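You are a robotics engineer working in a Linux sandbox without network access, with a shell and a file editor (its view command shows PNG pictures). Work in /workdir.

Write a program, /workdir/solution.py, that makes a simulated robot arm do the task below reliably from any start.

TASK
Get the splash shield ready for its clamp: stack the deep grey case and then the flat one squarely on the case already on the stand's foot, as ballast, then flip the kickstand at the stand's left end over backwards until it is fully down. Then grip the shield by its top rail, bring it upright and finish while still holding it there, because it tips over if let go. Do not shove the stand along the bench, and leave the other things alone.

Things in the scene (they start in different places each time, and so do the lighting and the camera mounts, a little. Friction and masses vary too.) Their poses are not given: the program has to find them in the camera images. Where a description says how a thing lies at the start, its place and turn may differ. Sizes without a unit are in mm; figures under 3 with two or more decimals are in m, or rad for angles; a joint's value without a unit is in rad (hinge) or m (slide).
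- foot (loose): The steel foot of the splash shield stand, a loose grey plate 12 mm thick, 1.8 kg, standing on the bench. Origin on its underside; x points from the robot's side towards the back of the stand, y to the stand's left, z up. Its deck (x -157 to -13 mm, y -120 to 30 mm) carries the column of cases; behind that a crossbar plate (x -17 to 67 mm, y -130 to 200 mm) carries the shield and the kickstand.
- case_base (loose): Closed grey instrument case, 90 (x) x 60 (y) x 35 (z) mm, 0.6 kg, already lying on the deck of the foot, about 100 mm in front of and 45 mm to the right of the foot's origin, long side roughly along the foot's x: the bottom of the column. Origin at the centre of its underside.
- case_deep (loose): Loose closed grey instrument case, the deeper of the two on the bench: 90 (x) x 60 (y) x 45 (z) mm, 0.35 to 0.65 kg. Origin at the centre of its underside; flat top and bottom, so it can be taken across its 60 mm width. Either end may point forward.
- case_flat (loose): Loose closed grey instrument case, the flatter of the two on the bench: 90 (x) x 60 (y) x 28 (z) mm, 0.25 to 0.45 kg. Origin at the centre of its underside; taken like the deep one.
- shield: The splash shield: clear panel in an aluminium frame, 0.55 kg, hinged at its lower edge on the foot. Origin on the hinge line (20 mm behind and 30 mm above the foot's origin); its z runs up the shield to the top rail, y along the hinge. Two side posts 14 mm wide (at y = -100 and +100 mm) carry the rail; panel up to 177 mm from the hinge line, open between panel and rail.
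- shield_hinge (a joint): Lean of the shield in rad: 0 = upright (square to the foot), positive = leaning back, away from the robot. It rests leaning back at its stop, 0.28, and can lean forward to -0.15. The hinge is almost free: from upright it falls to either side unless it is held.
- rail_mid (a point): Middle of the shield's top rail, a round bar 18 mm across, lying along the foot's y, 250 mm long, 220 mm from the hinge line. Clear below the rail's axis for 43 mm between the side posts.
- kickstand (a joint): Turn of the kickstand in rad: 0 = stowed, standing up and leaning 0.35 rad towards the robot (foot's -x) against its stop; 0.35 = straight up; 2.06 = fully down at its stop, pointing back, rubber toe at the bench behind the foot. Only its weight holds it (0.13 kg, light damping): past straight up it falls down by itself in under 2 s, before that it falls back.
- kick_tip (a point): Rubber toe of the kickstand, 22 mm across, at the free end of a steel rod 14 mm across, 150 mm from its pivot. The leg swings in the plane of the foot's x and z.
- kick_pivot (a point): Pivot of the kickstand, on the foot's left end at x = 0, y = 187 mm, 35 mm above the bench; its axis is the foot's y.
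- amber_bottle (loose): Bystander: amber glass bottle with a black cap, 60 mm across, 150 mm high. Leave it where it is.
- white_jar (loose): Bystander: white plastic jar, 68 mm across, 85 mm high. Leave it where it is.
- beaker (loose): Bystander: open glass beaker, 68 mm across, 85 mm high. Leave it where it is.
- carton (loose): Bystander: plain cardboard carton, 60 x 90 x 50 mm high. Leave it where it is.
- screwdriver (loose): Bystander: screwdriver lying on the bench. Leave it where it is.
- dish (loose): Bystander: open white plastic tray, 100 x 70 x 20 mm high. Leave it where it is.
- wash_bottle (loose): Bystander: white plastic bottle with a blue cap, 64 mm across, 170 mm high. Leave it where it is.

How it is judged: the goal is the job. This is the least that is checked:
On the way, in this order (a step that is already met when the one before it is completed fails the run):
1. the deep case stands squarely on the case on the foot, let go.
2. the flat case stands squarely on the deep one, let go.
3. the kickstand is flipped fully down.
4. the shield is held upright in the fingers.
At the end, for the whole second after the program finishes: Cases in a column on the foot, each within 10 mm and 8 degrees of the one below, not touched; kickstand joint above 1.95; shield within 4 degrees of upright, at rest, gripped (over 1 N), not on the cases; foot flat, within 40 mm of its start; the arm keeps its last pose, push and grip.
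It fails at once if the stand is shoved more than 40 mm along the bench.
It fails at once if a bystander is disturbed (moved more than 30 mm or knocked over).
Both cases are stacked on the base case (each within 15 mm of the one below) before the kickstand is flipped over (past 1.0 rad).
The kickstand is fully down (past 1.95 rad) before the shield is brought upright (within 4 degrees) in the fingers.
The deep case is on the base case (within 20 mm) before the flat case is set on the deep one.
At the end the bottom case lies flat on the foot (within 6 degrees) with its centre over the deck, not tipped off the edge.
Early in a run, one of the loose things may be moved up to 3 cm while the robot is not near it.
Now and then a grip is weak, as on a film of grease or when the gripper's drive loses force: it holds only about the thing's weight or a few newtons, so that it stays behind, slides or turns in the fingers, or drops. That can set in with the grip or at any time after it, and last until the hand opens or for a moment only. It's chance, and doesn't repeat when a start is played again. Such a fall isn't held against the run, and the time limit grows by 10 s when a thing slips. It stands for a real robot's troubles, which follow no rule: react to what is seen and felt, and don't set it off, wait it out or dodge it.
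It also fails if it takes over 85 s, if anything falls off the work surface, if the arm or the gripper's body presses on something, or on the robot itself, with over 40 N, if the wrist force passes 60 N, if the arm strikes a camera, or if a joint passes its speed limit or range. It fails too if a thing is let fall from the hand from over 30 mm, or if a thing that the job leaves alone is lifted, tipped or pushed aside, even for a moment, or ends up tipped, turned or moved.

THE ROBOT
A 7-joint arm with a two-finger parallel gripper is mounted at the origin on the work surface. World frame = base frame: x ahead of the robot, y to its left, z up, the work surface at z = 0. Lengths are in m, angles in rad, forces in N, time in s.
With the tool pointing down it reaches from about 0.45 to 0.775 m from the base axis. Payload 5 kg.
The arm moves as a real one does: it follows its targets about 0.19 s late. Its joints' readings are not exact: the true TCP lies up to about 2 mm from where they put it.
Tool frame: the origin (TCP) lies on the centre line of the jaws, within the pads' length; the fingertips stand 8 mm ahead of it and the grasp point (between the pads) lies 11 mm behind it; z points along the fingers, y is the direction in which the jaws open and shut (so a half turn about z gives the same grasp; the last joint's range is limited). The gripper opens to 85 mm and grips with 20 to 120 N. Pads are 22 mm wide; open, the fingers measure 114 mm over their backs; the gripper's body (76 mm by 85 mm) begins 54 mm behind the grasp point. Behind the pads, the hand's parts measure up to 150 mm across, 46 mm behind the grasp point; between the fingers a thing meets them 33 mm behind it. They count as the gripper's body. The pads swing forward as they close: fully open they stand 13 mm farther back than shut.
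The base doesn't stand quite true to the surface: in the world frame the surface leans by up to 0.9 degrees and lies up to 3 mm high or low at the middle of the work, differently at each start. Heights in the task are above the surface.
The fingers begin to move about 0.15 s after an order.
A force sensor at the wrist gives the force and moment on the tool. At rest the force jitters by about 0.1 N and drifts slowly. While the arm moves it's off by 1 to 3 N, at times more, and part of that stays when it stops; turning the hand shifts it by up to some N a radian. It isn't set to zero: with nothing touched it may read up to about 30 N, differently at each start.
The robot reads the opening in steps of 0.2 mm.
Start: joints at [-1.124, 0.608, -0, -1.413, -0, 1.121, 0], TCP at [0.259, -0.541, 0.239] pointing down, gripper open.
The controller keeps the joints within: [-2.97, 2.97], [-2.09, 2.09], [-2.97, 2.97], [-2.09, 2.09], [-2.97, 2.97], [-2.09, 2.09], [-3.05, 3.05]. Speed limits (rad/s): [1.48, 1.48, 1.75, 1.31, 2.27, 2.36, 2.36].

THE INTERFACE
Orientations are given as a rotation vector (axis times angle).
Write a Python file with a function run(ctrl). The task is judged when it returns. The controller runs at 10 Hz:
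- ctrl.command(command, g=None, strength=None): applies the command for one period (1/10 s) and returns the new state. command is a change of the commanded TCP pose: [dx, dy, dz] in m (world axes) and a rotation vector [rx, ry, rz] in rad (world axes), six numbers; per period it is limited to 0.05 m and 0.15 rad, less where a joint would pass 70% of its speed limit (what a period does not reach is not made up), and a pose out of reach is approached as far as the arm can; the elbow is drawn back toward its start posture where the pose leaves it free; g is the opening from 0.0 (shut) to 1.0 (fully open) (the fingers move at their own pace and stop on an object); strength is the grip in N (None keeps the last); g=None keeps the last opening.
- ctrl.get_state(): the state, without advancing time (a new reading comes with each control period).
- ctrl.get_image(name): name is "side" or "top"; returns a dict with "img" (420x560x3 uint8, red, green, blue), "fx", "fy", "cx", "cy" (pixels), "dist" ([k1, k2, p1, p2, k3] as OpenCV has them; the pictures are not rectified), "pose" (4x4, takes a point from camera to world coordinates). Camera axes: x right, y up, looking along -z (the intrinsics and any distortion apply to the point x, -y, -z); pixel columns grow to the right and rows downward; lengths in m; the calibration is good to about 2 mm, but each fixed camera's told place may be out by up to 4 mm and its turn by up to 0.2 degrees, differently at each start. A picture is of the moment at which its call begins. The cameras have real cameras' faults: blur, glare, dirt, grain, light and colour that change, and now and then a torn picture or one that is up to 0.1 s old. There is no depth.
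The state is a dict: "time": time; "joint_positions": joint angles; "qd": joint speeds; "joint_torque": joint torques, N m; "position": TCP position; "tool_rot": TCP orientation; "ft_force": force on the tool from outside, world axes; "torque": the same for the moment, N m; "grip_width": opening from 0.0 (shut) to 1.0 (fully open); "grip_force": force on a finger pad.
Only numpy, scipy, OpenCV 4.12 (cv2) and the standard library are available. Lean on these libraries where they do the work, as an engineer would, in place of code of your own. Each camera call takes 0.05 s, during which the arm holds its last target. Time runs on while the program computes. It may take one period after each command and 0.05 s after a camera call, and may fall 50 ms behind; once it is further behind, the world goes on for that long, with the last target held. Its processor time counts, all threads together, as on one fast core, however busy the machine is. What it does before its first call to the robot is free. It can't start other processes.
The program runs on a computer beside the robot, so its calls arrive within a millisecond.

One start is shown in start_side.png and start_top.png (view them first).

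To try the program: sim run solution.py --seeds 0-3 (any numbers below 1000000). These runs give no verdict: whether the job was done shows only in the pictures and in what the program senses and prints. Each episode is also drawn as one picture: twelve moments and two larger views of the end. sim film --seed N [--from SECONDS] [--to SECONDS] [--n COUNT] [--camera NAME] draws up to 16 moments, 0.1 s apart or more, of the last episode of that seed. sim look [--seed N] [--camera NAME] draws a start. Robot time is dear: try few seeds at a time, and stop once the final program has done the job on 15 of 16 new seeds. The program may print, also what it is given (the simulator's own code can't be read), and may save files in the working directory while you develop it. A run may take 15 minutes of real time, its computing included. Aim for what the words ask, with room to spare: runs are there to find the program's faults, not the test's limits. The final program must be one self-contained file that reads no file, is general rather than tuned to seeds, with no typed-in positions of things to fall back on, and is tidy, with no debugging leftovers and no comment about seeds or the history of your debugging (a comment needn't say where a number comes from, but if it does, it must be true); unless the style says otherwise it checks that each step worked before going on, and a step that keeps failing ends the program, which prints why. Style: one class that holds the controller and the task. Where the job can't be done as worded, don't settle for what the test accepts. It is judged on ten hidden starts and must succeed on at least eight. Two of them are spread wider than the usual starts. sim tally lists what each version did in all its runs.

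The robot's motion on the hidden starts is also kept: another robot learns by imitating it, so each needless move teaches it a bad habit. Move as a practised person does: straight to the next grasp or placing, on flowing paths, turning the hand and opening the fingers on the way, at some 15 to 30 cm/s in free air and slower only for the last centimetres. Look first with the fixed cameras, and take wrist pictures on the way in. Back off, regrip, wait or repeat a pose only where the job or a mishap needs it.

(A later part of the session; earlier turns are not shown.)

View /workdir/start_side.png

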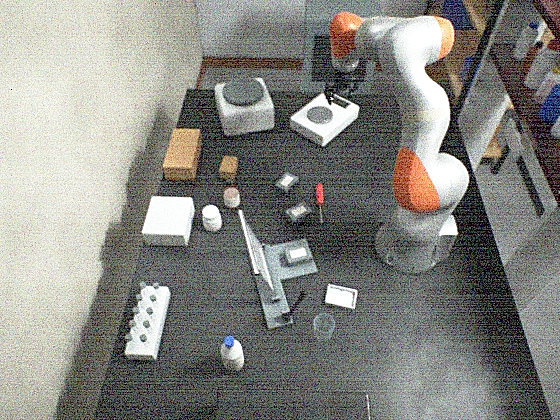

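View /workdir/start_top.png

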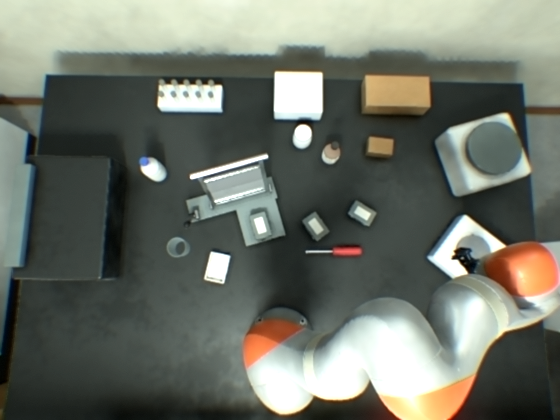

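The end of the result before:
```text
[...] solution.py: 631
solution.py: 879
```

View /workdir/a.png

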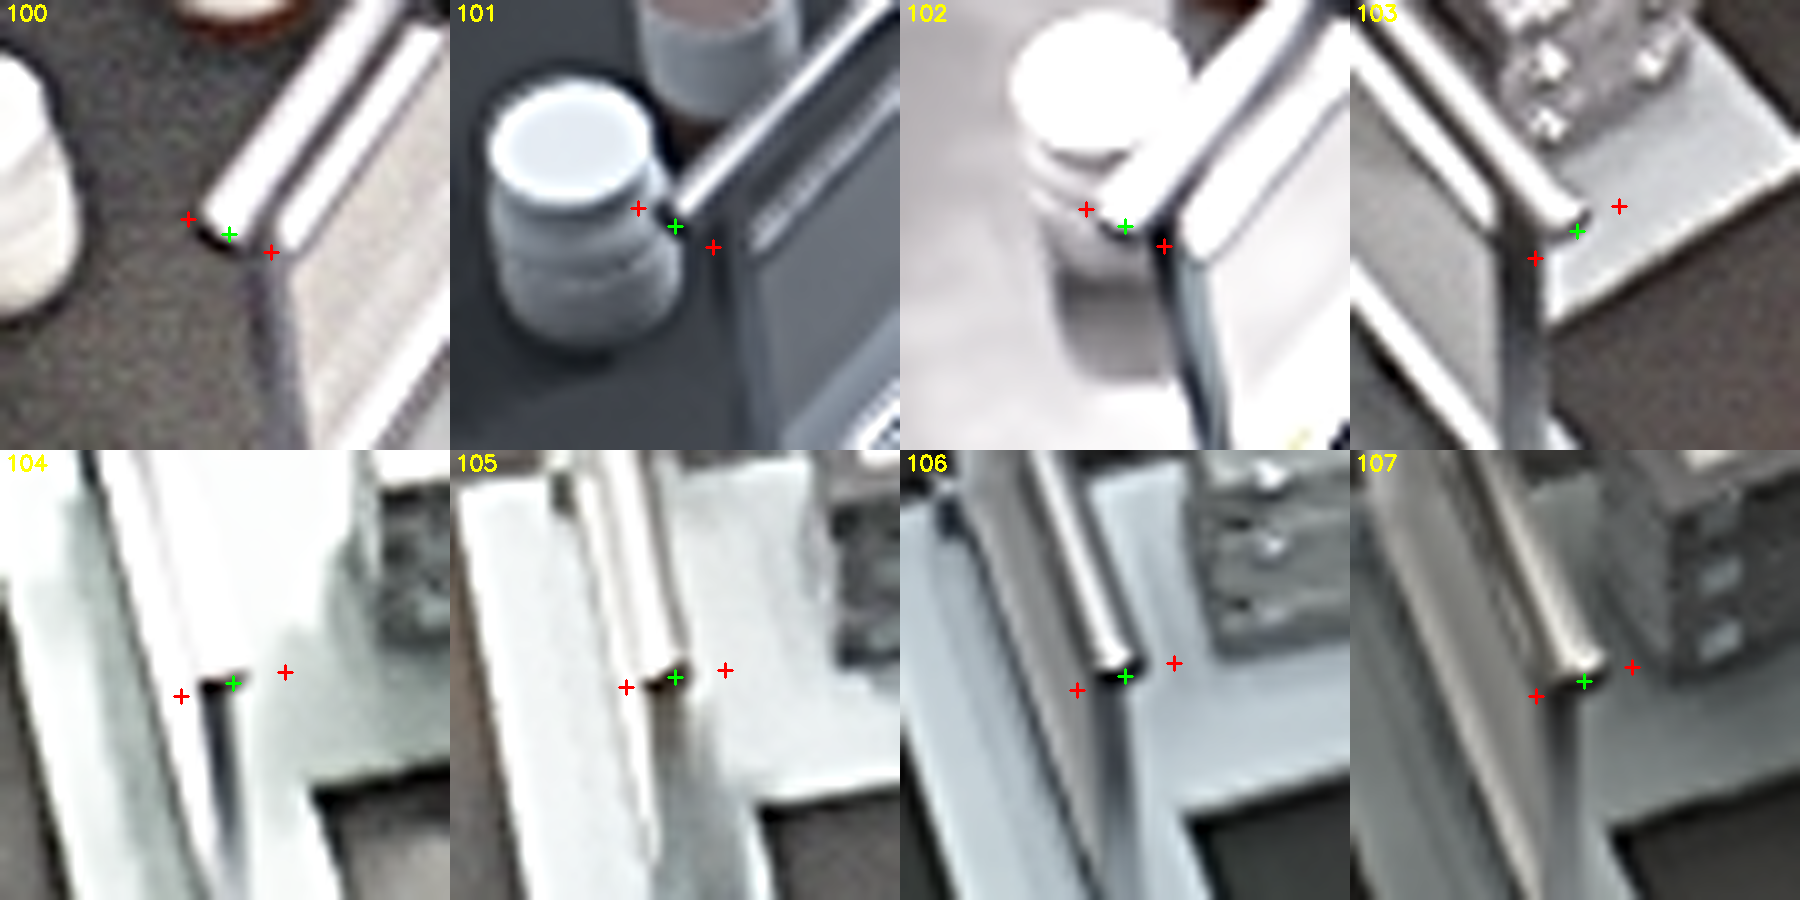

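```bash
cd /workdir && sed -n 1,540p solution.py
```

```bash
cd /workdir && sed -n 540,1100p solution.py
```

```text
"""Ballast the splash shield stand, flip its kickstand and hold the shield upright.

Things are found by matching their outlines in the two fixed cameras. The errors of the
cameras and the lean of the bench are estimated from the robot's own base and from the
cases, which both cameras see. A planar pose is (x, y, yaw); a hand pose is (x, y, z, yaw)
with the fingers pointing down and the jaws opening across the yaw direction.
"""
from itertools import product
from types import SimpleNamespace

import cv2
import numpy as np
from scipy.interpolate import BSpline
from scipy.optimize import least_squares
from scipy.spatial.transform import Rotation
from scipy.special import expit

# Things, in m. Points of the stand are in the foot's frame.
CORNERS = np.array([[1, 1], [-1, 1], [-1, -1], [1, -1]]) / 2
CASE_SIZE = np.array([0.090, 0.060])
LABEL_SIZE = np.array([0.058, 0.033])
BASE_HEIGHT, DEEP_HEIGHT, FLAT_HEIGHT = 0.035, 0.045, 0.028
DECK = 0.012
SQUARE = 0.007, 0.09  # a case may be this far off the one below, in m and rad
PLATE = np.array([[67, 200], [-17, 200], [-17, 30], [-157, 30],
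                  [-157, -120], [-17, -120], [-17, -130], [67, -130]]) / 1000
COLUMN = np.array([-0.100, -0.045])
HINGE = np.array([0.020, 0.0, 0.030])
RAIL_RADIUS, RAIL_LENGTH, RAIL_WIDTH, SHIELD_REST = 0.220, 0.250, 0.018, 0.28
KICK_PIVOT = np.array([0.0, 0.187, 0.035])
KICK_LENGTH, KICK_STOWED, KICK_DOWN = 0.150, -0.35, 1.71  # leans from straight up

# Robot
PERIOD = 0.1
STROKE, PAD_WIDTH, FINGER = 0.085, 0.022, 0.010  # FINGER: thickness near the tip
INNER_REACH, OUTER_REACH = 0.417, 0.775
SHOULDER, UPPER_ARM, FOREARM, WRIST_TO_TCP = 0.36, 0.42, 0.40, 0.291
JOINT_SPEEDS = np.array([1.48, 1.48, 1.31, 2.36, 2.36])  # joints 1, 2, 4, 6, 7
RIM_RADIUS, BOLT_OFFSET = 0.1205, 0.0764

# Motion
SPEED, TURN_SPEED, ACCELERATION = 0.28, 1.2, 0.7
TOUCH_SPEED, PUSH_SPEED = 0.015, 0.15
TRAVEL_HEIGHT = 0.150  # takes the hand and a case over the column and the low bystanders
LANE_RADIUS = 0.45  # the hand travels near the robot, in front of the tall things
CASE_OPENING, PUSH_OPENING, RAIL_OPENING = 0.075, 0.030, 0.055
JAW_SETTINGS = [(0, CASE_OPENING), (0, 0.068), (-0.004, CASE_OPENING), (0.004, CASE_OPENING)]  # shift, opening
GRIP, EASED_GRIP = 20, 8
EASING = 7e-6  # opening added in a period, in m per N above the eased grip
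SQUEEZE = 0.003  # the fingers are ordered this far past a thing's width
ATTEMPTS = 6

# Vision
CAMERAS = ("top", "side")
CELL = 0.003
BENCH_MIDDLE = np.array([0.55, 0.0])
# Spreads of the unknowns: each camera's shift and turn, then the bench's height and slopes.
ERROR_SPREAD = np.array(2 * ([0.0023] * 3 + [0.002] * 3) + [0.002, 0.008, 0.008])


# ---------------------------------------------------------------- geometry

def turn(angle):
    return np.array([[np.cos(angle), -np.sin(angle)], [np.sin(angle), np.cos(angle)]])


def heading(angle):
    return np.stack([np.cos(angle), np.sin(angle)], -1)


def fold(angle):
    """The smallest turn that equals `angle` for a thing that is alike at both ends."""
    return (angle + np.pi / 2) % np.pi - np.pi / 2


def aligned(a, b, distance, angle):
    return np.linalg.norm(a[:2] - b[:2]) < distance and abs(fold(a[2] - b[2])) < angle


def placed(pose, points):
    """Points (2D or 3D) of a thing with the given planar pose, in the world."""
    points = np.array(points, float)
    points[..., :2] = points[..., :2] @ turn(pose[2]).T + pose[:2]
    return points


def raised(xy, z):
    xy = np.asarray(xy, float)
    return np.concatenate([xy, np.full(xy.shape[:-1] + (1,), z)], -1)


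def box_distance(points, pose, size):
    """How far 2D points lie outside a rectangle; negative inside it."""
    beyond = np.abs((points - pose[:2]) @ turn(pose[2])) - np.divide(size, 2)
    return np.linalg.norm(np.maximum(beyond, 0), axis=-1) + np.minimum(beyond.max(-1), 0)


def clearance(points, pose, size):
    return box_distance(points, pose, size).min(initial=1.0)


def swung(pivot, length, lean):
    """The end of a lever that leans back about the foot's y axis."""
    return pivot + np.stack([length * np.sin(lean), 0 * lean * length, length * np.cos(lean)], -1)


def outline(polygon):
    """Points and inward normals along a counter-clockwise polygon."""
    points, normals = [], []
    for a, b in zip(polygon, np.roll(polygon, -1, 0)):
        length = np.linalg.norm(b - a)
        count = int(length / CELL)
        points.append(a + np.outer((np.arange(count) + 0.5) / count, b - a))
        normals.append(np.tile(turn(np.pi / 2) @ (b - a) / length, (count, 1)))
    return np.vstack(points), np.vstack(normals)


def arc(radius, start, stop):
    """Points and inward normals along an arc; angles in degrees."""
    count = max(int(np.radians(stop - start) * radius / CELL), 20)
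    outward = heading(np.radians(np.linspace(start, stop, count, endpoint=False)))
    return radius * outward, -outward


# ---------------------------------------------------------------- vision
# A model is a list of layers (points, normals towards the brighter side, height, weight).

def stand_model(lean=SHIELD_REST):
    rail = swung(HINGE, RAIL_RADIUS, lean)
    return [(*outline(PLATE), DECK - 0.002, 0.7),
            (*outline(CORNERS * [RAIL_WIDTH, RAIL_LENGTH] + rail[:2]), rail[2], 0.3)]


def case_model(top):
    return [(*outline(CORNERS * LABEL_SIZE), top, 0.55), (*outline(CORNERS * CASE_SIZE), top, 0.45)]


def robot_base_model(camera):
    """The part of the base's rim that a camera sees, and from above two bolt holes."""
    if camera == "side":
        return [(*arc(RIM_RADIUS, -15, 125), 0.005, 1.0)]
    hole, inward = arc(0.005, 0, 360)
    return [(*arc(RIM_RADIUS, -32, 32), 0.005, 0.5)] + [
        (hole + [BOLT_OFFSET, y], -inward, 0.010, 0.25) for y in (-BOLT_OFFSET, BOLT_OFFSET)]


def make_view(camera, shots):
    """Merge pictures of one camera into a grey picture with its calibration."""
    frames = [cv2.transform(np.float32(s["img"]), np.full((1, 3), 1 / 3)) for s in shots]
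    grey = np.median(frames, 0) if len(frames) > 2 else sum(frames) / len(frames)
    shot = shots[0]
    return SimpleNamespace(
        camera=camera, shots=shots, grey=grey, soft=cv2.GaussianBlur(grey, (0, 0), 0.7),
        noise=1.5 * float(np.median(np.abs(grey - cv2.blur(grey, (3, 3)))[::4, ::4])),
        eye=shot["pose"][:3, 3], axes=shot["pose"][:3, :3], radial=np.asarray(shot["dist"])[[4, 1, 0]],
        focal=np.array([shot["fx"], shot["fy"]]), centre=np.array([shot["cx"], shot["cy"]]))


def project(view, points):
    """Pixels of world points; both lenses distort radially only."""
    local = (points - view.eye) @ view.axes
    xy = local[..., :2] / local[..., 2:] * [-1, 1]
    stretch = np.polyval([*view.radial, 1], (xy ** 2).sum(-1, keepdims=True))
    return xy * stretch * view.focal + view.centre


def brightness(view, points):
    """The picture's brightness at a 2D array of world points."""
    return cv2.remap(view.soft, np.float32(project(view, points)), None, cv2.INTER_CUBIC,
                     borderMode=cv2.BORDER_REPLICATE)


def match(view, model, xs, ys, yaws):
    """How well a model's edges fit at each (yaw, y, x); xs and ys are CELL apart."""
    scores = np.zeros((len(yaws), len(ys), len(xs)), np.float32)
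    for points, normals, z, weight in model:
        pad = int(np.linalg.norm(points, axis=1).max() / CELL) + 2
        grid = np.meshgrid(*(a[0] + CELL * np.arange(-pad, len(a) + pad) for a in (xs, ys)))
        plan = brightness(view, raised(np.dstack(grid), z))
        slope = np.dstack([cv2.Sobel(plan, cv2.CV_32F, *d) for d in ((1, 0), (0, 1))]) / 8
        power = (slope ** 2).sum(2)
        power = (power + cv2.GaussianBlur(power, (0, 0), 2)) / 2 + (2 + 0.6 * view.noise) ** 2
        slope /= np.sqrt(power)[..., None]
        for score, yaw in zip(scores, yaws):
            template = np.zeros((2 * pad + 1, 2 * pad + 1, 2), np.float32)
            cols, rows = np.rint(points @ turn(yaw).T / CELL + pad).astype(int).T
            np.add.at(template, (rows, cols), normals @ turn(yaw).T * weight / len(points))
            score += cv2.matchTemplate(slope, template, cv2.TM_CCORR)
    return scores


def best_pose(scores, xs, ys, yaws):
    k, j, i = np.unravel_index(scores.argmax(), scores.shape)
    return np.array([xs[i], ys[j], yaws[k]]), float(scores[k, j, i])


def around(pose, reach, swing, step):
    """Search axes within `reach` and `swing` of a pose; `swing` and `step` in degrees."""
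    shifts = np.arange(-reach, reach + CELL / 2, CELL)
    return pose[0] + shifts, pose[1] + shifts, pose[2] + np.radians(np.arange(-swing, swing + 1, step))


def search(view, model, axes):
    return best_pose(match(view, model, *axes), *axes)


def polish(view, model, pose, reach, swing):
    """The pose near `pose` with the sharpest edges, to a fraction of a pixel, and their strength."""
    for scale in (1, 0.3, 0.1):
        shifts = np.linspace(-reach, reach, 7) * scale
        axes = pose[0] + shifts, pose[1] + shifts, pose[2] + np.unique(np.linspace(-swing, swing, 5)) * scale
        offsets = raised(np.dstack(np.meshgrid(*axes[:2])).reshape(-1, 1, 2), 0)
        scores = 0
        for points, normals, z, weight in model:
            stride = 1 + len(points) // 100
            points, normals = points[::stride], normals[::stride]
            inside, outside = (brightness(view, np.vstack(
                [offsets + placed((0, 0, yaw), raised(points + side * normals, z)) for yaw in axes[2]]))
                for side in (0.002, -0.002))
            steps = inside - outside
            scores = scores + weight * (steps / np.sqrt(np.abs(steps).max(0) + 5)).mean(1)
        pose, strength = best_pose(scores.reshape(-1, 7, 7), *axes)
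    return pose, strength


def coverage(polygon, pixels, blur=0.9):
    """How much of each pixel a convex polygon covers in a blurred picture."""
    normals = (np.roll(polygon, -1, 0) - polygon) @ turn(np.pi / 2)
    normals /= np.linalg.norm(normals, axis=1, keepdims=True) + 1e-9
    offsets = (polygon * normals).sum(1)
    inward = np.sign((normals @ polygon.mean(0) - offsets).sum())
    return expit((pixels @ normals.T - offsets) * inward * 1.7 / blur).prod(1)


def fit_faces(view, pose, faces, region):
    """Fit evenly lit faces of a thing to the pixels that the points `region` enclose.

    Returns the pose, the share of the variance that it explains and the first face's contrast.
    """
    hull = cv2.convexHull(np.float32(project(view, placed(pose, region))))[:, 0]
    low = np.maximum(hull.min(0).astype(int), 0)
    high = np.minimum(hull.max(0).astype(int) + 2, view.grey.shape[::-1])
    pixels = np.mgrid[low[0]:high[0], low[1]:high[1]].reshape(2, -1).T
    pixels = pixels[coverage(hull, pixels) > 0.5]
    values = view.grey[pixels[:, 1], pixels[:, 0]].astype(float)
    ramp = raised((pixels - pixels.mean(0)) / 20, 1)

    def paint(trial):
        basis = np.column_stack([coverage(f, pixels) for f in project(view, placed(trial, faces))] + [ramp])
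        shades = np.linalg.lstsq(basis, values, rcond=None)[0]
        return basis @ shades - values, shades

    fit = least_squares(lambda trial: paint(trial)[0], pose, x_scale=[0.003, 0.003, 0.1],
                        max_nfev=8, ftol=1e-3)
    return fit.x, 1 - np.mean(fit.fun ** 2) / (values.var() + 1), paint(fit.x)[1][0]


def fit_label(view, pose, top):
    """Fit the white label on a case's lid, which shadows on the bench do not bias."""
    for _ in range(2):
        pose, explained, contrast = fit_faces(view, pose, raised([CORNERS * LABEL_SIZE], top),
                                              raised(CORNERS * (CASE_SIZE - 0.010), top))
    return pose, explained, contrast


def fit_box(view, pose, top, height):
    """Fit a whole case, for pictures in which glare has washed out its label."""
    lid, floor = raised(CORNERS * CASE_SIZE, top), raised(CORNERS * CASE_SIZE, top - height)
    eye = turn(-pose[2]) @ (view.eye[:2] - pose[:2])
    walls = [[lid[i - 1], lid[i], floor[i], floor[i - 1]] for i in range(4)
             if eye @ (CORNERS[i - 1] + CORNERS[i]) > 0.12]
    margin = CORNERS * (CASE_SIZE + 0.018)
    return fit_faces(view, pose, np.array([lid, raised(CORNERS * LABEL_SIZE, top), *walls]),
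                     np.vstack([raised(margin, top), raised(margin, top - height)]))


def sighting(view, pose, z, spread):
    """A pose as one camera sees it at height z, and how the unknown errors would shift it."""
    ray = raised(pose[:2], z) - view.eye
    flatten = np.column_stack([np.eye(2), -ray[:2] / ray[2]])
    shift = np.zeros((2, len(ERROR_SPREAD)))
    first = 6 * CAMERAS.index(view.camera)
    shift[:, first:first + 6] = flatten @ np.hstack([np.eye(3), np.cross(np.eye(3), ray).T])
    shift[:, -3:] = np.outer(flatten[:, 2], [1, *(pose[:2] - BENCH_MIDDLE)])
    return SimpleNamespace(pose=pose, spread=spread, shift=shift, per_height=flatten[:, 2])


def mean_pose(poses, spreads):
    """Weighted mean of the poses that agree with the surest one, and its spread."""
    poses, spreads = np.array(poses), np.array(spreads)
    surest = poses[spreads.argmin()]
    offsets = np.column_stack([poses[:, :2] - surest[:2], fold(poses[:, 2] - surest[2])])
    weights = (np.linalg.norm(offsets[:, :2], axis=1) < 0.008) / spreads ** 2
    return surest + weights @ offsets / weights.sum(), weights.sum() ** -0.5


def sight_case(view, guess, top, height, reach, swing):
    """Look for a case whose walls are `height` high near a guess; None if the view does not show it."""
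    label, lid = case_model(top)
    on_bench = top - height < DECK / 2
    axes = around(guess, reach, swing, 10)
    label_scores = match(view, [label], *axes)
    peak, score = best_pose(label_scores, *axes)
    if score > 0.83 * label[3]:
        pose, explained, contrast = fit_label(view, peak, top)
        if explained > 0.7 and contrast > 45:
            spread = 0.0005 + 0.03 / contrast
            if on_bench and explained < 0.9:  # a latch may glint beside the label
                pose, spread = mean_pose([pose, fit_box(view, pose, top, height)[0]], [0.0014, 0.0015])
            return sighting(view, pose, top, spread)
    whole, score = best_pose(label_scores + match(view, [lid], *axes), *axes)
    starts = [whole] if on_bench else [whole, peak, guess]
    box, explained, _ = max((fit_box(view, start, top, height) for start in starts), key=lambda fit: fit[1])
    if explained < (0.82 if on_bench else 0.7) or score < 0.28:
        return None
    pose, explained, contrast = fit_label(view, box, top)
    if not on_bench and explained > 0.65 and contrast > 10 and np.linalg.norm(pose[:2] - box[:2]) < 0.006:
        return sighting(view, pose, top, 0.002)
    return sighting(view, box, top, 0.0015 if on_bench else 0.005)


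def sight_stand(view, guess, reach, swing, lean=SHIELD_REST):
    """Look for the stand near a guess; None if this view does not show it."""
    model = stand_model(lean)
    peak, score = search(view, model, around(guess, reach, swing, 4))
    if score < 0.5:
        return None
    return sighting(view, polish(view, model, peak, 0.006, 0.04)[0], DECK, 0.002)


def stands_out(view, points):
    """Whether the picture at these world points is much brighter or redder than the bench nearby."""
    colour = cv2.GaussianBlur(np.mean([s["img"] for s in view.shots], 0, np.float32), (0, 0), 0.7)
    small = cv2.resize(np.uint8(colour), None, fx=0.25, fy=0.25, interpolation=cv2.INTER_AREA)
    excess = colour - cv2.resize(cv2.medianBlur(small, 17), view.grey.shape[::-1])
    excess = cv2.remap(excess, np.float32(project(view, points)), None, cv2.INTER_LINEAR)
    redness = excess[..., 0] - excess[..., 1:].min(2)
    nearby = np.ones((9, 9), np.uint8)
    return ((redness > np.maximum(0.45 * cv2.dilate(redness, nearby), 22))
            | (excess.min(2) > np.maximum(0.45 * cv2.dilate(excess.min(2), nearby), 35)))


def leg_profiles(view, foot):
    """The brightness across stretches of the kickstand's leg, where it lies when down and when stowed."""
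    profiles = []
    for lean in (KICK_DOWN, KICK_STOWED):
        leg = placed(foot, swung(KICK_PIVOT, np.linspace(0.03, KICK_LENGTH, 40), lean))
        across = np.cross(leg[-1] - leg[0], leg[0] - view.eye)
        offsets = np.outer(np.linspace(-0.018, 0.018, 19), across / np.linalg.norm(across))
        profiles.append(brightness(view, offsets[:, None] + leg).reshape(19, 4, -1).mean(2))
    return np.array(profiles)


def ridges(profiles):
    """How far each of the leg's two places stands out from both its sides, lighter or darker."""
    left, right = (profiles[:, 6:13] - side for side in (profiles[:, :7], profiles[:, 12:]))
    height = np.where(left * right > 0, np.minimum(np.abs(left), np.abs(right)), 0).max(1)
    return np.median(height / (profiles.mean(1) + 20), 1)


# ---------------------------------------------------------------- motion

def joint_angles(poses):
    """Joints 1, 2, 4, 6 and 7 for hand poses, with the arm in an upright plane."""
    x, y, z, yaw = poses.T
    out, up = np.hypot(x, y), z + WRIST_TO_TCP - SHOULDER
    bend = np.arccos(np.clip((out ** 2 + up ** 2 - UPPER_ARM ** 2 - FOREARM ** 2)
                             / (2 * UPPER_ARM * FOREARM), -1, 1))
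    lean = np.arctan2(out, up) - np.arctan2(FOREARM * np.sin(bend), UPPER_ARM + FOREARM * np.cos(bend))
    azimuth = np.arctan2(y, x)
    return np.column_stack([azimuth, lean, -bend, np.pi - lean - bend, azimuth - yaw])


def trajectory(points, first_speed, last_speed, top_speed):
    """Hand poses, one a period, on a spline with these control points, and the way left at each."""
    degree = min(2, len(points) - 1)
    knots = np.pad(np.linspace(0, 1, len(points) - degree + 1), degree, "edge")
    path = BSpline(knots, np.array(points), degree)(np.linspace(0, 1, 300))
    nearest = np.sqrt(np.maximum(INNER_REACH ** 2 - (path[:, 2] + WRIST_TO_TCP - SHOULDER) ** 2, 0)) - 0.002
    path[:, :2] *= np.maximum(nearest / np.hypot(*path[:, :2].T), 1)[:, None]
    moves = np.diff(path, axis=0) * [1, 1, 1, 0.05]
    steps = np.linalg.norm(moves, axis=1) + 1e-9
    bends = np.linalg.norm(np.gradient(moves / steps[:, None], axis=0), axis=1) / steps
    durations = np.max([steps / top_speed, steps * np.sqrt(bends / ACCELERATION),
                        np.abs(np.diff(path[:, 3])) / TURN_SPEED,
                        (np.abs(np.diff(joint_angles(path), axis=0)) / (0.6 * JOINT_SPEEDS)).max(1)], 0)
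    way = np.r_[0, np.cumsum(steps)]
    gain = 2 * ACCELERATION * way
    squares = np.r_[first_speed, (steps / durations)[1:], last_speed] ** 2
    squares = np.minimum.accumulate(squares - gain) + gain
    squares = np.minimum.accumulate((squares + gain)[::-1])[::-1] - gain
    speeds = np.sqrt(np.maximum(squares, 1e-8))
    times = np.r_[0, np.cumsum(2 * steps / (speeds[1:] + speeds[:-1]))]
    ticks = np.linspace(0, times[-1], int(np.ceil(times[-1] / PERIOD)) + 1)[1:]
    poses = np.column_stack([np.interp(ticks, times, column) for column in path.T])
    return poses, way[-1] - np.interp(ticks, times, way)


def at_height(pose, z):
    return np.array([pose[0], pose[1], z, pose[3]])


class Mishap(Exception):
    """A case (the second argument) is not where it should be and has to be found again."""


class Failure(Exception):
    """The job cannot be finished."""


class ShieldTask:
    """The controller and the steps of the job."""

    def __init__(self, ctrl):
        self.ctrl = ctrl
        self.state = ctrl.get_state()
        forward = Rotation.from_rotvec(self.state["tool_rot"]).apply([1, 0, 0])
        self.target = np.r_[self.state["position"], np.arctan2(forward[1], forward[0])]
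        self.velocity = np.zeros(4)
        self.opening = STROKE
        self.free_force = 0.0  # the upward force that is read while nothing is touched
        self.errors = np.zeros(len(ERROR_SPREAD))
        self.eyes = {}
        self.foot = self.clutter = self.grasp = None
        self.base = self.new_case("base", BASE_HEIGHT, None)
        self.deep = self.new_case("deep", DEEP_HEIGHT, self.base)
        self.flat = self.new_case("flat", FLAT_HEIGHT, self.deep)
        self.cases = self.base, self.deep, self.flat
        self.unchecked = None  # a case that has been set down but not yet seen there
        self.untried = []  # the cameras that have not yet looked for it

    @staticmethod
    def new_case(name, height, below):
        """`top` is the lid's height above the bench, and `below` the case that it belongs on.

        The hand holds it `depth` under the lid, well clear of what it stands on.
        """
        return SimpleNamespace(name=name, height=height, below=below, pose=None, stacked=below is None,
                               top=height if below else DECK + height, depth=height / 2)

    def report(self, event):
        print(f"{self.state['time']:.1f} s: {event}")

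    # ------------------------------------------------------------ the job

    def run(self):
        self.survey()
        self.build_column()
        self.flip_kickstand()
        self.raise_shield()
        self.report("the shield is held upright")

    def build_column(self):
        """Stack both cases and arrive in front of the kickstand."""
        for _ in range(ATTEMPTS):
            try:
                for case in (self.deep, self.flat):
                    if not case.stacked:
                        self.pick(case)
                        self.set_down(case)
                self.approach_kickstand()
                return
            except Mishap as mishap:
                reason, case = mishap.args
                self.report(f"the {case.name} case {reason}")
                self.recover(case)
        raise Failure("the cases would not stay stacked")

    def pick(self, case):
        for _ in range(ATTEMPTS):
            self.grasp = self.plan_grasp(case, case.pose)
            if self.grasp.room < 0.001 and self.push_clear(case):
                continue
            if self.grasp.room < -0.002:
                raise Failure(f"there is no room for the fingers beside the {case.name} case")
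            goal = self.case_pose(case.pose, case.top - case.depth, self.grasp.along, self.grasp.aside)
            if self.come_down_on(case, goal, self.grasp.opening):
                break
        else:
            raise Failure(f"the {case.name} case could not be reached")
        self.follow_stand()
        self.confirm_placing()
        self.opening = CASE_SIZE[1] - SQUEEZE
        self.step()
        self.halt()  # the pads swing forward as they shut, and would press the case on the bench
        self.step()
        self.grasp.rise = self.state["position"][2] - goal[2]
        if not self.grip(CASE_SIZE[1]):
            raise Mishap("was not gripped", case)

    def push_clear(self, case):
        """Push a hemmed-in case by one end to where the fingers fit; False if there is no way."""
        obstacles = self.obstacles(case)
        pushes = []
        for yaw in case.pose[2] + np.array([0, np.pi]):
            start = case.pose[:2] - (CASE_SIZE[0] / 2 + 0.018) * heading(yaw)
            if clearance(obstacles, np.r_[start, yaw], [PAD_WIDTH, PUSH_OPENING + 2 * FINGER]) < 0.003:
                continue
            for slant, length in product((-0.26, 0, 0.26), (0.03, 0.05, 0.07)):
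                way = length * heading(yaw + slant)
                poses = case.pose + np.outer([0, 0.3, 0.6, 1], np.r_[way, 0])
                gaps = [clearance(obstacles, pose, CASE_SIZE) for pose in poses]
                room = self.plan_grasp(case, poses[-1]).room
                if (min(gaps[1:]) >= min(gaps[0] + 0.001, 0.004) and room > 0.003
                        and all(INNER_REACH < np.hypot(*xy) < OUTER_REACH for xy in (start, start + way))):
                    pushes.append((room - 0.02 * length, start, way, yaw))
        if not pushes:
            return False
        self.report(f"the {case.name} case is hemmed in")
        _, start, way, yaw = max(pushes, key=lambda push: push[0])
        behind = self.case_pose(np.r_[start, yaw], case.top - case.height + 0.019)
        if self.come_down_on(case, behind, PUSH_OPENING):
            slack = np.r_[0.007 * heading(yaw), 0, 0]
            self.move([behind + slack, behind + slack + np.r_[way, 0, 0]], top_speed=0.06)
            self.step()
            self.move([self.target - slack])
            case.pose = case.pose + np.r_[way, 0]
        return True

    def set_down(self, case):
        """Carry a case to the column and lower it until the column bears it."""
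        top = case.below.top + case.height
        for _ in range(ATTEMPTS):
            seat = self.case_pose(case.below.pose, top - case.depth + self.grasp.rise, self.grasp.along)
            if self.come_down_on(case.below, seat + [0, 0, 0.003, 0], held=case):
                break
        else:
            raise Failure("the column could not be reached")
        while self.target[2] > seat[2] - 0.011 and self.state["grip_force"] > 0.5:
            # A case that hangs low or askew slides level in the eased pads before it is let go.
            early = self.state["position"][2] > seat[2] + 0.005
            if self.lift_force() - self.free_force > (40 if early else 6):
                break
            self.step(self.target - [0, 0, TOUCH_SPEED * PERIOD, 0])
        self.opening = CASE_OPENING
        self.halt()
        self.release(CASE_OPENING, CASE_SIZE[1])
        case.pose, case.top, case.stacked = case.below.pose.copy(), top, True
        self.ask_check(case)
```

```text

    def come_down_on(self, case, goal, opening=None, held=None):
        """Go to a hand pose at a case; False if on the way in it is seen to have been moved."""
        looked, lowest = False, self.state["position"][2] + 0.03
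        self.free_force = self.lift_force()
        for left in self.glide(self.route(goal), TOUCH_SPEED if held else 0):
            if held:
                self.check_hold(held)
                self.ease_grip()
            elif self.state["position"][2] > min(lowest, case.top + 0.04):
                self.opening = opening
            if left > 0.05:
                self.free_force = self.lift_force()
            elif self.lift_force() - self.free_force > (40 if held else 10):
                self.halt(0.003)
                if held:
                    return True
                raise Mishap("is blocked or not where it was seen", case)
            self.check_placing()
            camera = left < 0.3 and self.camera_due(case, looked, held)
            looked = looked or bool(camera)
            if camera and self.watch(camera, case, held):
                if self.velocity[2] < -0.1:
                    self.halt()
                return False
        return True

    def recover(self, case):
        """Let go of a case, clear the cameras' view and find it again."""
        self.brake()
        if not case.stacked:
            self.release(self.grasp.opening, CASE_SIZE[1])
            if np.linalg.norm(self.target[:2] - case.pose[:2]) > 0.04:
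                case.pose = np.r_[self.state["position"][:2], self.target[3]]
            elif self.is_left_behind(case):
                return
        case.stacked, self.unchecked = False, None
        for margin in (0.05, 0.13):
            self.clear_view(case, margin)
            if self.find_again(case, self.look(CAMERAS, 3)):
                if case is self.flat and not aligned(case.pose, self.deep.pose, 0.06, np.pi):
                    self.ask_check(self.deep)
                return
        raise Failure(f"the {case.name} case was not found again lying flat")

    def is_left_behind(self, case):
        """Whether, seen under the raised hand, a case still stands where it was gripped."""
        self.move([at_height(self.target, max(self.target[2], case.top + 0.105))])
        self.step()
        pose, clear = self.locate(case, self.look(["side"], 2))
        if clear and aligned(pose, case.pose, 0.008, 0.15):
            case.pose = pose
        return case.pose is pose

    def clear_view(self, case, margin):
        """Take the hand up and just far enough to the right for both cameras to see a case."""
        radius = np.clip(np.hypot(*self.target[:2]), LANE_RADIUS, LANE_RADIUS + 0.05)
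        for azimuth in np.arange(np.arctan2(self.target[1], self.target[0]), -1.4, -0.05):
            lookout = np.r_[radius * heading(azimuth), 0.20]
            if all(self.can_see(camera, case, lookout, margin) for camera in CAMERAS):
                break
        lookout = self.hand_pose(lookout, self.target[3])
        self.move([self.target + [0, 0, 0.005, 0], at_height(self.target, max(self.target[2], lookout[2])),
                   np.r_[self.way_round(self.target[:2], lookout[:2]), lookout[2:]], lookout])

    def approach_kickstand(self):
        """Bring the shut fingers in front of the toe, already moving towards it.

        The way rises higher if the arm will hide the column from above, so that the side camera sees it.
        """
        start, behind = self.kick_pose(-0.100), self.kick_pose(-0.130) + [0, 0, 0.010, 0]
        top = max(self.target[2], self.flat.top + 0.09)
        points = [self.target + [0, 0, 0.005, 0], at_height(self.target, top)]
        if self.unchecked and not self.can_see("top", self.flat, start[:3], 0.065):
            top = self.flat.top + 0.16
            points = [at_height(self.target, top - 0.03), at_height(self.target, top)]
        points += [at_height((self.target + behind) / 2, top), behind, start]
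        for _ in self.glide(points, PUSH_SPEED):
            if self.state["position"][2] > self.flat.top + 0.025:
                self.opening = 0
            self.check_placing()
        self.confirm_placing()

    def flip_kickstand(self):
        """Push the toe past straight up and, while the leg falls, go on to above the rail."""
        for attempt in range(3):
            above = self.rail_pose(SHIELD_REST) + [0, 0, 0.04, 0]
            high = above[2] + 0.025
            if attempt:
                self.report("the kickstand is not down")
                self.opening, behind = 0, self.kick_pose(-0.125)
                self.move([at_height(above, high), at_height(behind, high), behind, self.kick_pose(-0.100)], PUSH_SPEED)
            self.move([self.kick_pose(0.01 * attempt)], PUSH_SPEED, PUSH_SPEED)
            past = self.kick_pose(0.025 + 0.01 * attempt)
            for _ in self.glide([past, at_height(past, high - 0.06), at_height(past, high),
                                 at_height(above, high), above], PUSH_SPEED):
                if self.state["position"][2] > past[2] + 0.04:
                    self.opening = RAIL_OPENING
            for _ in range(5):
                if self.kickstand_is_down():
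                    return
                self.step()
            self.find_stand(self.look(["side"], 3))
        raise Failure("the kickstand would not go down")

    def raise_shield(self):
        """Grip the rail, swing the shield up and check the grip and the lean."""
        self.move([self.rail_pose(SHIELD_REST)])
        if not self.grip(RAIL_WIDTH):
            raise Failure("the rail could not be gripped")
        lean = SHIELD_REST
        for _ in range(3):
            self.swing_shield(lean)
            self.find_stand(self.look(["side"], 3), lean=0)
            if not self.grip(RAIL_WIDTH):
                raise Failure("the rail would not stay in the fingers")
            behind = (self.state["position"] - self.rail_pose(0)[:3])[:2] @ heading(self.foot[2])
            lean = behind / RAIL_RADIUS
            if abs(lean) < 0.035:
                return
        raise Failure("the shield would not come upright")

    def swing_shield(self, start):
        """Take the rail along its arc to upright, yielding to what the hinge does not allow."""
        free_force, give = self.state["ft_force"].copy(), np.zeros(3)
        for phase in np.linspace(0, np.pi, 10)[2:]:
            lean = start * (1 + np.cos(phase)) / 2
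            back = np.r_[heading(self.foot[2]) * np.cos(lean), -np.sin(lean)]
            force = self.state["ft_force"] - free_force
            force -= back * (force @ back)
            give += 2e-5 * (force - np.clip(force, -3, 3))
            self.step(self.rail_pose(lean) + np.r_[give, 0])
        self.step()

    # ------------------------------------------------------------ hand poses and routes

    def on_bench(self, point):
        """A point given above a level bench, moved to where the leaning bench puts it."""
        lift, slopes = self.errors[-3], self.errors[-2:]
        return np.r_[point[:2] - slopes * point[2], point[2] + lift + slopes @ (point[:2] - BENCH_MIDDLE)]

    def hand_pose(self, point, yaw):
        """Of the two hand poses that give a grasp, the nearer one that the last joint allows."""
        yaw = self.target[3] + fold(yaw - self.target[3])
        twist = yaw - np.arctan2(point[1], point[0])
        return np.r_[point, yaw - np.pi * np.sign(twist) * (abs(twist) > 2.6)]

    def case_pose(self, pose, z, along=0, aside=0):
        """The hand across a case at a height above the bench, shifted along and between the jaws."""
        hand = self.hand_pose(np.r_[pose[:2], self.on_bench(raised(pose[:2], z))[2]], pose[2])
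        return hand + np.r_[turn(hand[3]) @ [along, aside], 0, 0]

    def kick_pose(self, x):
        point = self.on_bench(placed(self.foot, [x, KICK_PIVOT[1], 0.165]))
        return self.hand_pose(point, self.foot[2] + np.pi / 2)

    def rail_pose(self, lean):
        """The rail between the pads; at its stop the grip draws it forward, never into the stop."""
        rail = swung(HINGE, RAIL_RADIUS, min(lean, SHIELD_REST - 0.02))
        return self.hand_pose(self.on_bench(placed(self.foot, rail - [0, 0, 0.009])), self.foot[2] + np.pi / 2)

    def obstacles(self, case):
        """Points near a case that are taken at the height of the fingertips."""
        lid = np.dstack(np.meshgrid(*(np.arange(-s / 2, s / 2 + 1e-6, CELL) for s in CASE_SIZE))).reshape(-1, 2)
        points = np.vstack([self.clutter] + [placed(other.pose, lid) for other in self.cases
                                             if other is not case and other.top > case.top - case.depth - 0.005])
        return points[np.linalg.norm(points - case.pose[:2], axis=1) < 0.16]

    def plan_grasp(self, case, pose):
        """The most central grasp that leaves the fingers room and the column within reach."""
        obstacles = self.obstacles(case)
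        pose = np.r_[pose[:2], self.case_pose(pose, 0)[3]]
        obstacles = obstacles[box_distance(obstacles, pose, CASE_SIZE) < 0.03]
        seat_heading = heading(pose[2] + fold(case.below.pose[2] - pose[2]))
        grasps = []
        for along, (aside, opening) in product(np.arange(-0.03, 0.031, 0.01), JAW_SETTINGS):
            fingers = placed(pose, [[along, aside + side * (opening + FINGER) / 2] for side in (-1, 1)])
            room = min(0.007, *(clearance(obstacles, np.r_[xy, pose[2]], [PAD_WIDTH, FINGER]) for xy in fingers))
            radii = np.hypot(*(case.below.pose[:2] + along * seat_heading)), np.hypot(*fingers.mean(0))
            cost = (0.08 * abs(along) + 0.3 * abs(aside) - 0.2 * opening - room
                    + 2 * max(INNER_REACH - min(radii), 0))
            grasps.append(SimpleNamespace(along=along, aside=aside, opening=opening, room=room, cost=cost, rise=0))
        return min(grasps, key=lambda grasp: grasp.cost)

    def route(self, goal):
        """Control points up from here, across the bench and straight down to the goal."""
        here = self.target + 0.25 * self.velocity
        landing = goal + [0, 0, 0.005, 0]
        if np.linalg.norm(goal[:2] - here[:2]) < 0.05 and here[2] > goal[2] + 0.04:
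            return [at_height(goal, here[2]), landing, goal]
        points = []
        if here[2] < TRAVEL_HEIGHT - 0.02:
            points = [here + [0, 0, 0.005, 0], at_height(here, TRAVEL_HEIGHT)]
        via = np.r_[self.way_round(here[:2], goal[:2]), max(TRAVEL_HEIGHT, 0.8 * here[2]), (here[3] + goal[3]) / 2]
        return points + [via, at_height(goal, TRAVEL_HEIGHT), landing, goal]

    def way_round(self, start, goal):
        """The control point of a short way that keeps near the lane and clear of the shield."""
        offsets = np.arange(-0.2, 0.201, 0.02)
        vias = (start + goal) / 2 + np.dstack(np.meshgrid(offsets, offsets)).reshape(-1, 1, 2)
        t = np.linspace(0, 1, 17)[:, None]
        ways = (np.maximum(1 - 2 * t, 0) * start + np.maximum(2 * t - 1, 0) * goal
                + (1 - np.abs(2 * t - 1)) * vias)
        edge = swung(HINGE, np.linspace(0, RAIL_RADIUS, 3), SHIELD_REST)[:, :2] - [0, RAIL_LENGTH / 2]
        gaps = np.linalg.norm(ways[:, :, None] - placed(self.foot, edge), axis=3).min(2)
        radii = np.linalg.norm(ways, axis=2)
        cost = ((np.linalg.norm(np.diff(ways, axis=1), axis=2) ** 2).sum(1) ** 0.5 * 4
                + 30 * np.maximum(0.115 - gaps, 0).mean(1)
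                + 30 * np.maximum(LANE_RADIUS - 0.02 - radii, 0).mean(1)
                + 0.7 * np.maximum(radii - LANE_RADIUS, 0).mean(1))
        return vias[cost.argmin(), 0]

    # ------------------------------------------------------------ moving and feeling

    def step(self, pose=None):
        """Command a hand pose, or hold the last one, for one period."""
        change = np.zeros(4) if pose is None else pose - self.target
        self.state = self.ctrl.command([*change[:3], 0, 0, change[3]], g=self.opening / STROKE, strength=GRIP)
        self.target, self.velocity = self.target + change, change / PERIOD

    def glide(self, points, last_speed=0, top_speed=SPEED):
        """Move on from the present motion along a spline, yielding the way left after each period."""
        speed = np.linalg.norm(self.velocity[:3])
        lead = [self.target + 0.15 * self.velocity] if speed > 0.03 and len(points) > 1 else []
        for pose, left in zip(*trajectory([self.target, *lead, *points], speed, last_speed, top_speed)):
            self.step(pose)
            yield left
        if not last_speed:
            self.velocity = np.zeros(4)

    def move(self, points, last_speed=0, top_speed=SPEED):
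        for _ in self.glide(points, last_speed, top_speed):
            pass

    def brake(self):
        self.step(self.target + self.velocity * PERIOD / 2)
        self.velocity = np.zeros(4)

    def halt(self, back_off=0.0006):
        """Stop a descent by drawing the target back to just above where the hand is."""
        self.step(at_height(self.target, self.state["position"][2] + back_off))
        self.velocity = np.zeros(4)

    def lift_force(self):
        return self.state["ft_force"][2]

    def width(self):
        return self.state["grip_width"] * STROKE

    def grip(self, width):
        """Whether the fingers shut firmly on something of this width; a weak grip is taken anew."""
        for _ in range(3):
            self.opening = width - SQUEEZE
            for _ in range(8):
                before = self.width()
                self.step()
                if self.is_firm() and abs(self.width() - before) < 0.0007:
                    break
            if abs(self.width() - width) > 0.005 or self.state["grip_force"] < 0.5:
                return False
            if self.is_firm():
                return True
            self.report("the grip is weak")
            self.release(width + 0.008, width)
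        return False

    def is_firm(self):
        return self.state["grip_force"] > 0.6 * GRIP

    def release(self, opening, width):
        self.opening = opening
        for _ in range(15):
            self.step()
            if self.width() > width + 0.005:
                return
        raise Failure("the fingers do not open")

    def ease_grip(self):
        """Slacken the squeeze, so that a case can slide in the pads when the stiff arm sets it down.

        A case that is held off its middle needs more squeeze to keep it from turning.
        """
        excess = self.state["grip_force"] - EASED_GRIP * (1 + 20 * abs(self.grasp.along))
        if excess > 0:
            self.opening = max(self.opening, self.width() - 0.00015) + EASING * excess

    def check_hold(self, case):
        if self.state["grip_force"] < 0.5 or abs(self.width() - CASE_SIZE[1]) > 0.005:
            raise Mishap("slipped from the fingers", case)

    # ------------------------------------------------------------ looking

    def look(self, cameras, frames=1):
        shots = [[self.ctrl.get_image(camera) for camera in cameras] for _ in range(frames)]
        views = [make_view(camera, column) for camera, column in zip(cameras, zip(*shots))]
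        self.eyes.update((view.camera, view.eye) for view in views)
        return views

    def can_see(self, camera, case, tcp, margin=0.015):
        """Whether the arm, with its hand at `tcp`, leaves a camera's line of sight to a case's lid free."""
        now, then = joint_angles(raised([self.state["position"], tcp], 0))[:, :2]
        azimuth, lean = self.state["joint_positions"][:2] + then - now
        elbow = np.r_[UPPER_ARM * np.sin(lean) * heading(azimuth), SHOULDER + UPPER_ARM * np.cos(lean)]
        wrist = tcp + [0, 0, WRIST_TO_TCP]
        centres = np.vstack([np.linspace(tcp + [0, 0, 0.01], wrist, 8), np.linspace(wrist, elbow, 9),
                             np.linspace(elbow, [0, 0, SHOULDER], 9)])
        radii = np.r_[0.05, [0.07] * 7, [0.095] * 18]
        lid = raised(case.pose[:2], case.top)
        ray = (self.eyes[camera] - lid) / np.linalg.norm(self.eyes[camera] - lid)
        return bool((np.linalg.norm(np.cross(centres - lid, ray), axis=1) > radii + margin).all())

    def fuse(self, sightings):
        """The pose of a thing from its sightings, with the known errors taken out; None if unseen."""
        seen = [s for s in sightings if s]
        if not seen:
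            return None
        return mean_pose([s.pose - np.r_[s.shift @ self.errors, 0] for s in seen],
                         [np.hypot(s.spread, 0.001) for s in seen])[0]

    def survey(self):
        """Find the stand and the cases, and calibrate the cameras."""
        for frames in (3, 5, 9):
            views = self.look(CAMERAS, frames)
            axes = np.arange(0.42, 0.78, CELL), np.arange(-0.15, 0.38, CELL), np.radians(np.arange(-66, 67, 6))
            rough = search(views[0], stand_model(), axes)[0]
            stand = [sight_stand(view, rough, 0.021, 4) for view in views]
            self.foot = self.fuse(stand)
            if self.foot is None:
                continue
            column = np.r_[placed(self.foot, COLUMN), self.foot[2]]
            base = [sight_case(view, column, self.base.top, BASE_HEIGHT, 0.036, 20) for view in views]
            axes = np.arange(0.28, 0.78, CELL), np.arange(-0.58, 0.1, CELL), np.radians(np.arange(0, 180, 12))
            peaks = [pose for pose, _ in self.case_peaks(views, 0.036, axes, [column], 2)]
            pairs = [[[sight_case(view, peak, case.height, case.height, 0.021, 10) for view in views]
                      for peak, case in zip(order, (self.deep, self.flat))] for order in (peaks, peaks[::-1])]
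            pairs = [pair for pair in pairs if all(map(any, pair))]
            if not any(base) or not pairs:
                continue
            marks = [(view, *polish(view, robot_base_model(view.camera), np.zeros(3), 0.009, 0)) for view in views]
            marks = [sighting(view, pose, 0.005, 0.006 / strength) for view, pose, strength in marks if strength > 2]
            fits = [self.calibrate(marks, [stand, base, *pair]) for pair in pairs]
            best = int(np.argmin([fit.cost + 6 * sum(case.count(None) for case in pair)
                                  for fit, pair in zip(fits, pairs)]))
            self.errors = fits[best].x * ERROR_SPREAD
            self.foot, self.base.pose, self.deep.pose, self.flat.pose = map(self.fuse, (stand, base, *pairs[best]))
            self.clutter = self.map_clutter(views)
            return
        raise Failure("the stand and the three cases were not all found")

    @staticmethod
    def calibrate(marks, things):
        """The errors, in spreads, that put the robot's base at the origin and make the cameras agree."""
        rows = [(np.c_[m.shift[:, :-3], np.zeros((2, 3))], m.pose[:2], m.spread) for m in marks]
        rows += [(a.shift - b.shift, a.pose[:2] - b.pose[:2], np.hypot(a.spread, b.spread))
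                 for a, b in things if a and b]

        def residuals(x):
            misses = [(shift @ (x * ERROR_SPREAD) - seen) / spread for shift, seen, spread in rows]
            return np.concatenate([x, *misses])

        return least_squares(residuals, np.zeros(len(ERROR_SPREAD)), loss="soft_l1", f_scale=2)

    @staticmethod
    def case_peaks(views, top, axes, taken, count):
        """The likeliest poses of cases with their lids at `top`, away from the places taken."""
        above, aside = (match(view, case_model(top), *axes) for view in views)
        scores = above + np.array([cv2.dilate(layer, np.ones((9, 9), np.uint8)) for layer in aside])
        peaks = []
        for _ in range(count):
            for x, y, _ in taken + [pose for pose, _ in peaks]:
                scores[:, np.hypot(*np.meshgrid(axes[0] - x, axes[1] - y)) < 0.05] = 0
            peaks.append(best_pose(scores, *axes))
        return peaks

    def map_clutter(self, views):
        """Points of the bench that both cameras show as taken by something other than the cases and the stand."""
        grid = np.dstack(np.meshgrid(np.arange(0.25, 0.82, 0.002), np.arange(-0.62, 0.50, 0.002)))
        taken = np.ones(grid.shape[:2], np.uint8)
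        for view in views:
            shift = self.as_seen(view, self.flat.pose, 0.016) - self.flat.pose
            taken &= stands_out(view, raised(grid + shift[:2], 0.016))
        for case in self.cases:
            taken &= box_distance(grid, case.pose, CASE_SIZE) > 0.014
        for middle, size in ((-0.085, -0.045), (0.16, 0.17)), ((0.085, 0.03), (0.22, 0.38)):
            taken &= box_distance(grid, np.r_[placed(self.foot, middle), self.foot[2]], size) > 0
        return grid[cv2.morphologyEx(taken, cv2.MORPH_OPEN, np.ones((5, 5), np.uint8)) > 0]

    def locate(self, case, views, reach=0.042):
        """A case's pose near where it is thought to be, and whether a view showed it clearly."""
        walls = case.top - DECK if case.stacked else case.height
        seen = [sight_case(view, case.pose, case.top, walls, reach, 20) for view in views]
        return self.fuse(seen), any(s and s.spread < 0.002 for s in seen)

    def camera_due(self, case, looked, held):
        """One early look is taken, and then the last ones that the approaching arm allows."""
        tcp = self.state["position"]
        if not held and np.linalg.norm(tcp[:2] - case.pose[:2]) < 0.045:
            return "side" if 0.068 < tcp[2] - case.top < 0.10 else None
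        for camera in CAMERAS:
            if self.can_see(camera, case, tcp) and not (
                    looked and self.can_see(camera, case, tcp + self.velocity[:3] * PERIOD)):
                return camera
        return None

    def watch(self, camera, case, held):
        """Take a picture and follow the cases in it; returns whether this one has been moved."""
        views = self.look([camera])
        for other in self.cases:
            if not (other is case or other is held or other.stacked) and self.can_see(
                    camera, other, self.state["position"], 0.05):
                self.has_moved(other, views)
        return self.has_moved(case, views)

    def has_moved(self, case, views):
        """Whether a case has been moved, in which event its new pose is taken over."""
        pose, clear = self.locate(case, views)
        if not clear or aligned(pose, case.pose, 0.0055, 0.2):
            return False
        self.report(f"the {case.name} case has been moved")
        case.pose = np.r_[pose[:2], case.pose[2]] if aligned(pose, case.pose, 1, 0.2) else pose
        if case is self.base:
            self.find_stand(views)
        return True

    def follow_stand(self):
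        """If the stand has been moved, move the column with it and check its top case again."""
        before = self.foot
        for cameras, frames in (["side"], 1), (CAMERAS, 3):
            self.foot = before
            self.find_stand(self.look(cameras, frames))
            if self.foot is before:
                return
        self.report("the stand has been moved")
        for case in (self.base, self.deep):
            if case.stacked:
                on_foot = turn(-before[2]) @ (case.pose[:2] - before[:2])
                case.pose = np.r_[placed(self.foot, on_foot), case.pose[2] + self.foot[2] - before[2]]
        if self.deep.stacked:
            self.ask_check(self.deep)

    def ask_check(self, case):
        self.unchecked, self.untried = case, list(CAMERAS)

    def check_placing(self):
        """As soon as a camera can see the case last set down, check that it stands squarely."""
        case = self.unchecked
        for camera in self.untried if case else []:
            if self.can_see(camera, case, self.state["position"], 0.025):
                self.untried.remove(camera)
                for frames in (1, 3):
                    pose, clear = self.locate(case, self.look([camera], frames), 0.024)
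                    if pose is not None and aligned(pose, case.below.pose, *SQUARE):
                        case.pose, self.unchecked = pose if clear else case.pose, None
                        return
                    if not clear:
                        return
                raise Mishap("does not stand squarely", case)

    def confirm_placing(self):
        for _ in CAMERAS:
            self.check_placing()
        if self.unchecked:
            raise Mishap("has not been seen on the column", self.unchecked)

    def find_stand(self, views, lean=SHIELD_REST):
        pose = self.fuse([sight_stand(view, self.foot, 0.036, 8, lean) for view in views])
        if pose is not None and not aligned(pose, self.foot, 0.006, 0.05):
            self.foot = pose

    def find_again(self, case, views):
        """Find a lost case on the column, the bench or the deck, and its height from both cameras."""
        others = [other for other in self.cases if other is not case]
        axes = (*around(case.pose, 0.18, 0, 1)[:2], np.radians(np.arange(0, 180, 12)))
        peaks = [(score, peak, top) for top in (case.below.top + case.height, case.height, case.height + DECK)
                 for peak, score in self.case_peaks(views, top, axes, [], 5)]
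        for score, peak, top in sorted(peaks, key=lambda peak: -peak[0]):
            if score < 0.7 or clearance(self.clutter, peak, CASE_SIZE) < -0.012:
                continue
            seen = [sight_case(view, peak, top, case.height, 0.018, 10) for view in views]
            if not all(seen):
                continue
            apart = seen[0].pose[:2] - seen[1].pose[:2] - (seen[0].shift - seen[1].shift) @ self.errors
            slant = seen[0].per_height - seen[1].per_height
            rise = apart @ slant / (slant @ slant)
            for s in seen:
                s.pose = s.pose - np.r_[rise * s.per_height, 0]
            pose, top = self.fuse(seen), top + rise * (abs(rise) > 0.004)
            if (np.linalg.norm(apart - rise * slant) > 0.006 or top < case.height - 0.007
                    or any(aligned(pose, c.pose, 0.04, np.pi) and top < c.top + 0.014 for c in others)):
                continue
            case.pose, case.top = pose, max(top, case.height)
            case.stacked = (aligned(pose, case.below.pose, *SQUARE)
                            and abs(top - case.below.top - case.height) < 0.008)
            return True
        return False

    def kickstand_is_down(self):
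        """Whether the leg shows at its stop behind the foot."""
        view = self.look(["side"])[0]
        down, stowed = ridges(leg_profiles(view, self.as_seen(view, self.foot, DECK)))
        return down > min(stowed + 0.03, 0.10)

    def as_seen(self, view, pose, z):
        """Where a camera, with its errors, shows a pose at a height."""
        return pose + np.r_[sighting(view, pose, z, 0).shift @ self.errors, 0]


def run(ctrl):
    cv2.setNumThreads(1)
    try:
        ShieldTask(ctrl).run()
    except Failure as failure:
        print(f"Stopped: {failure}")
```

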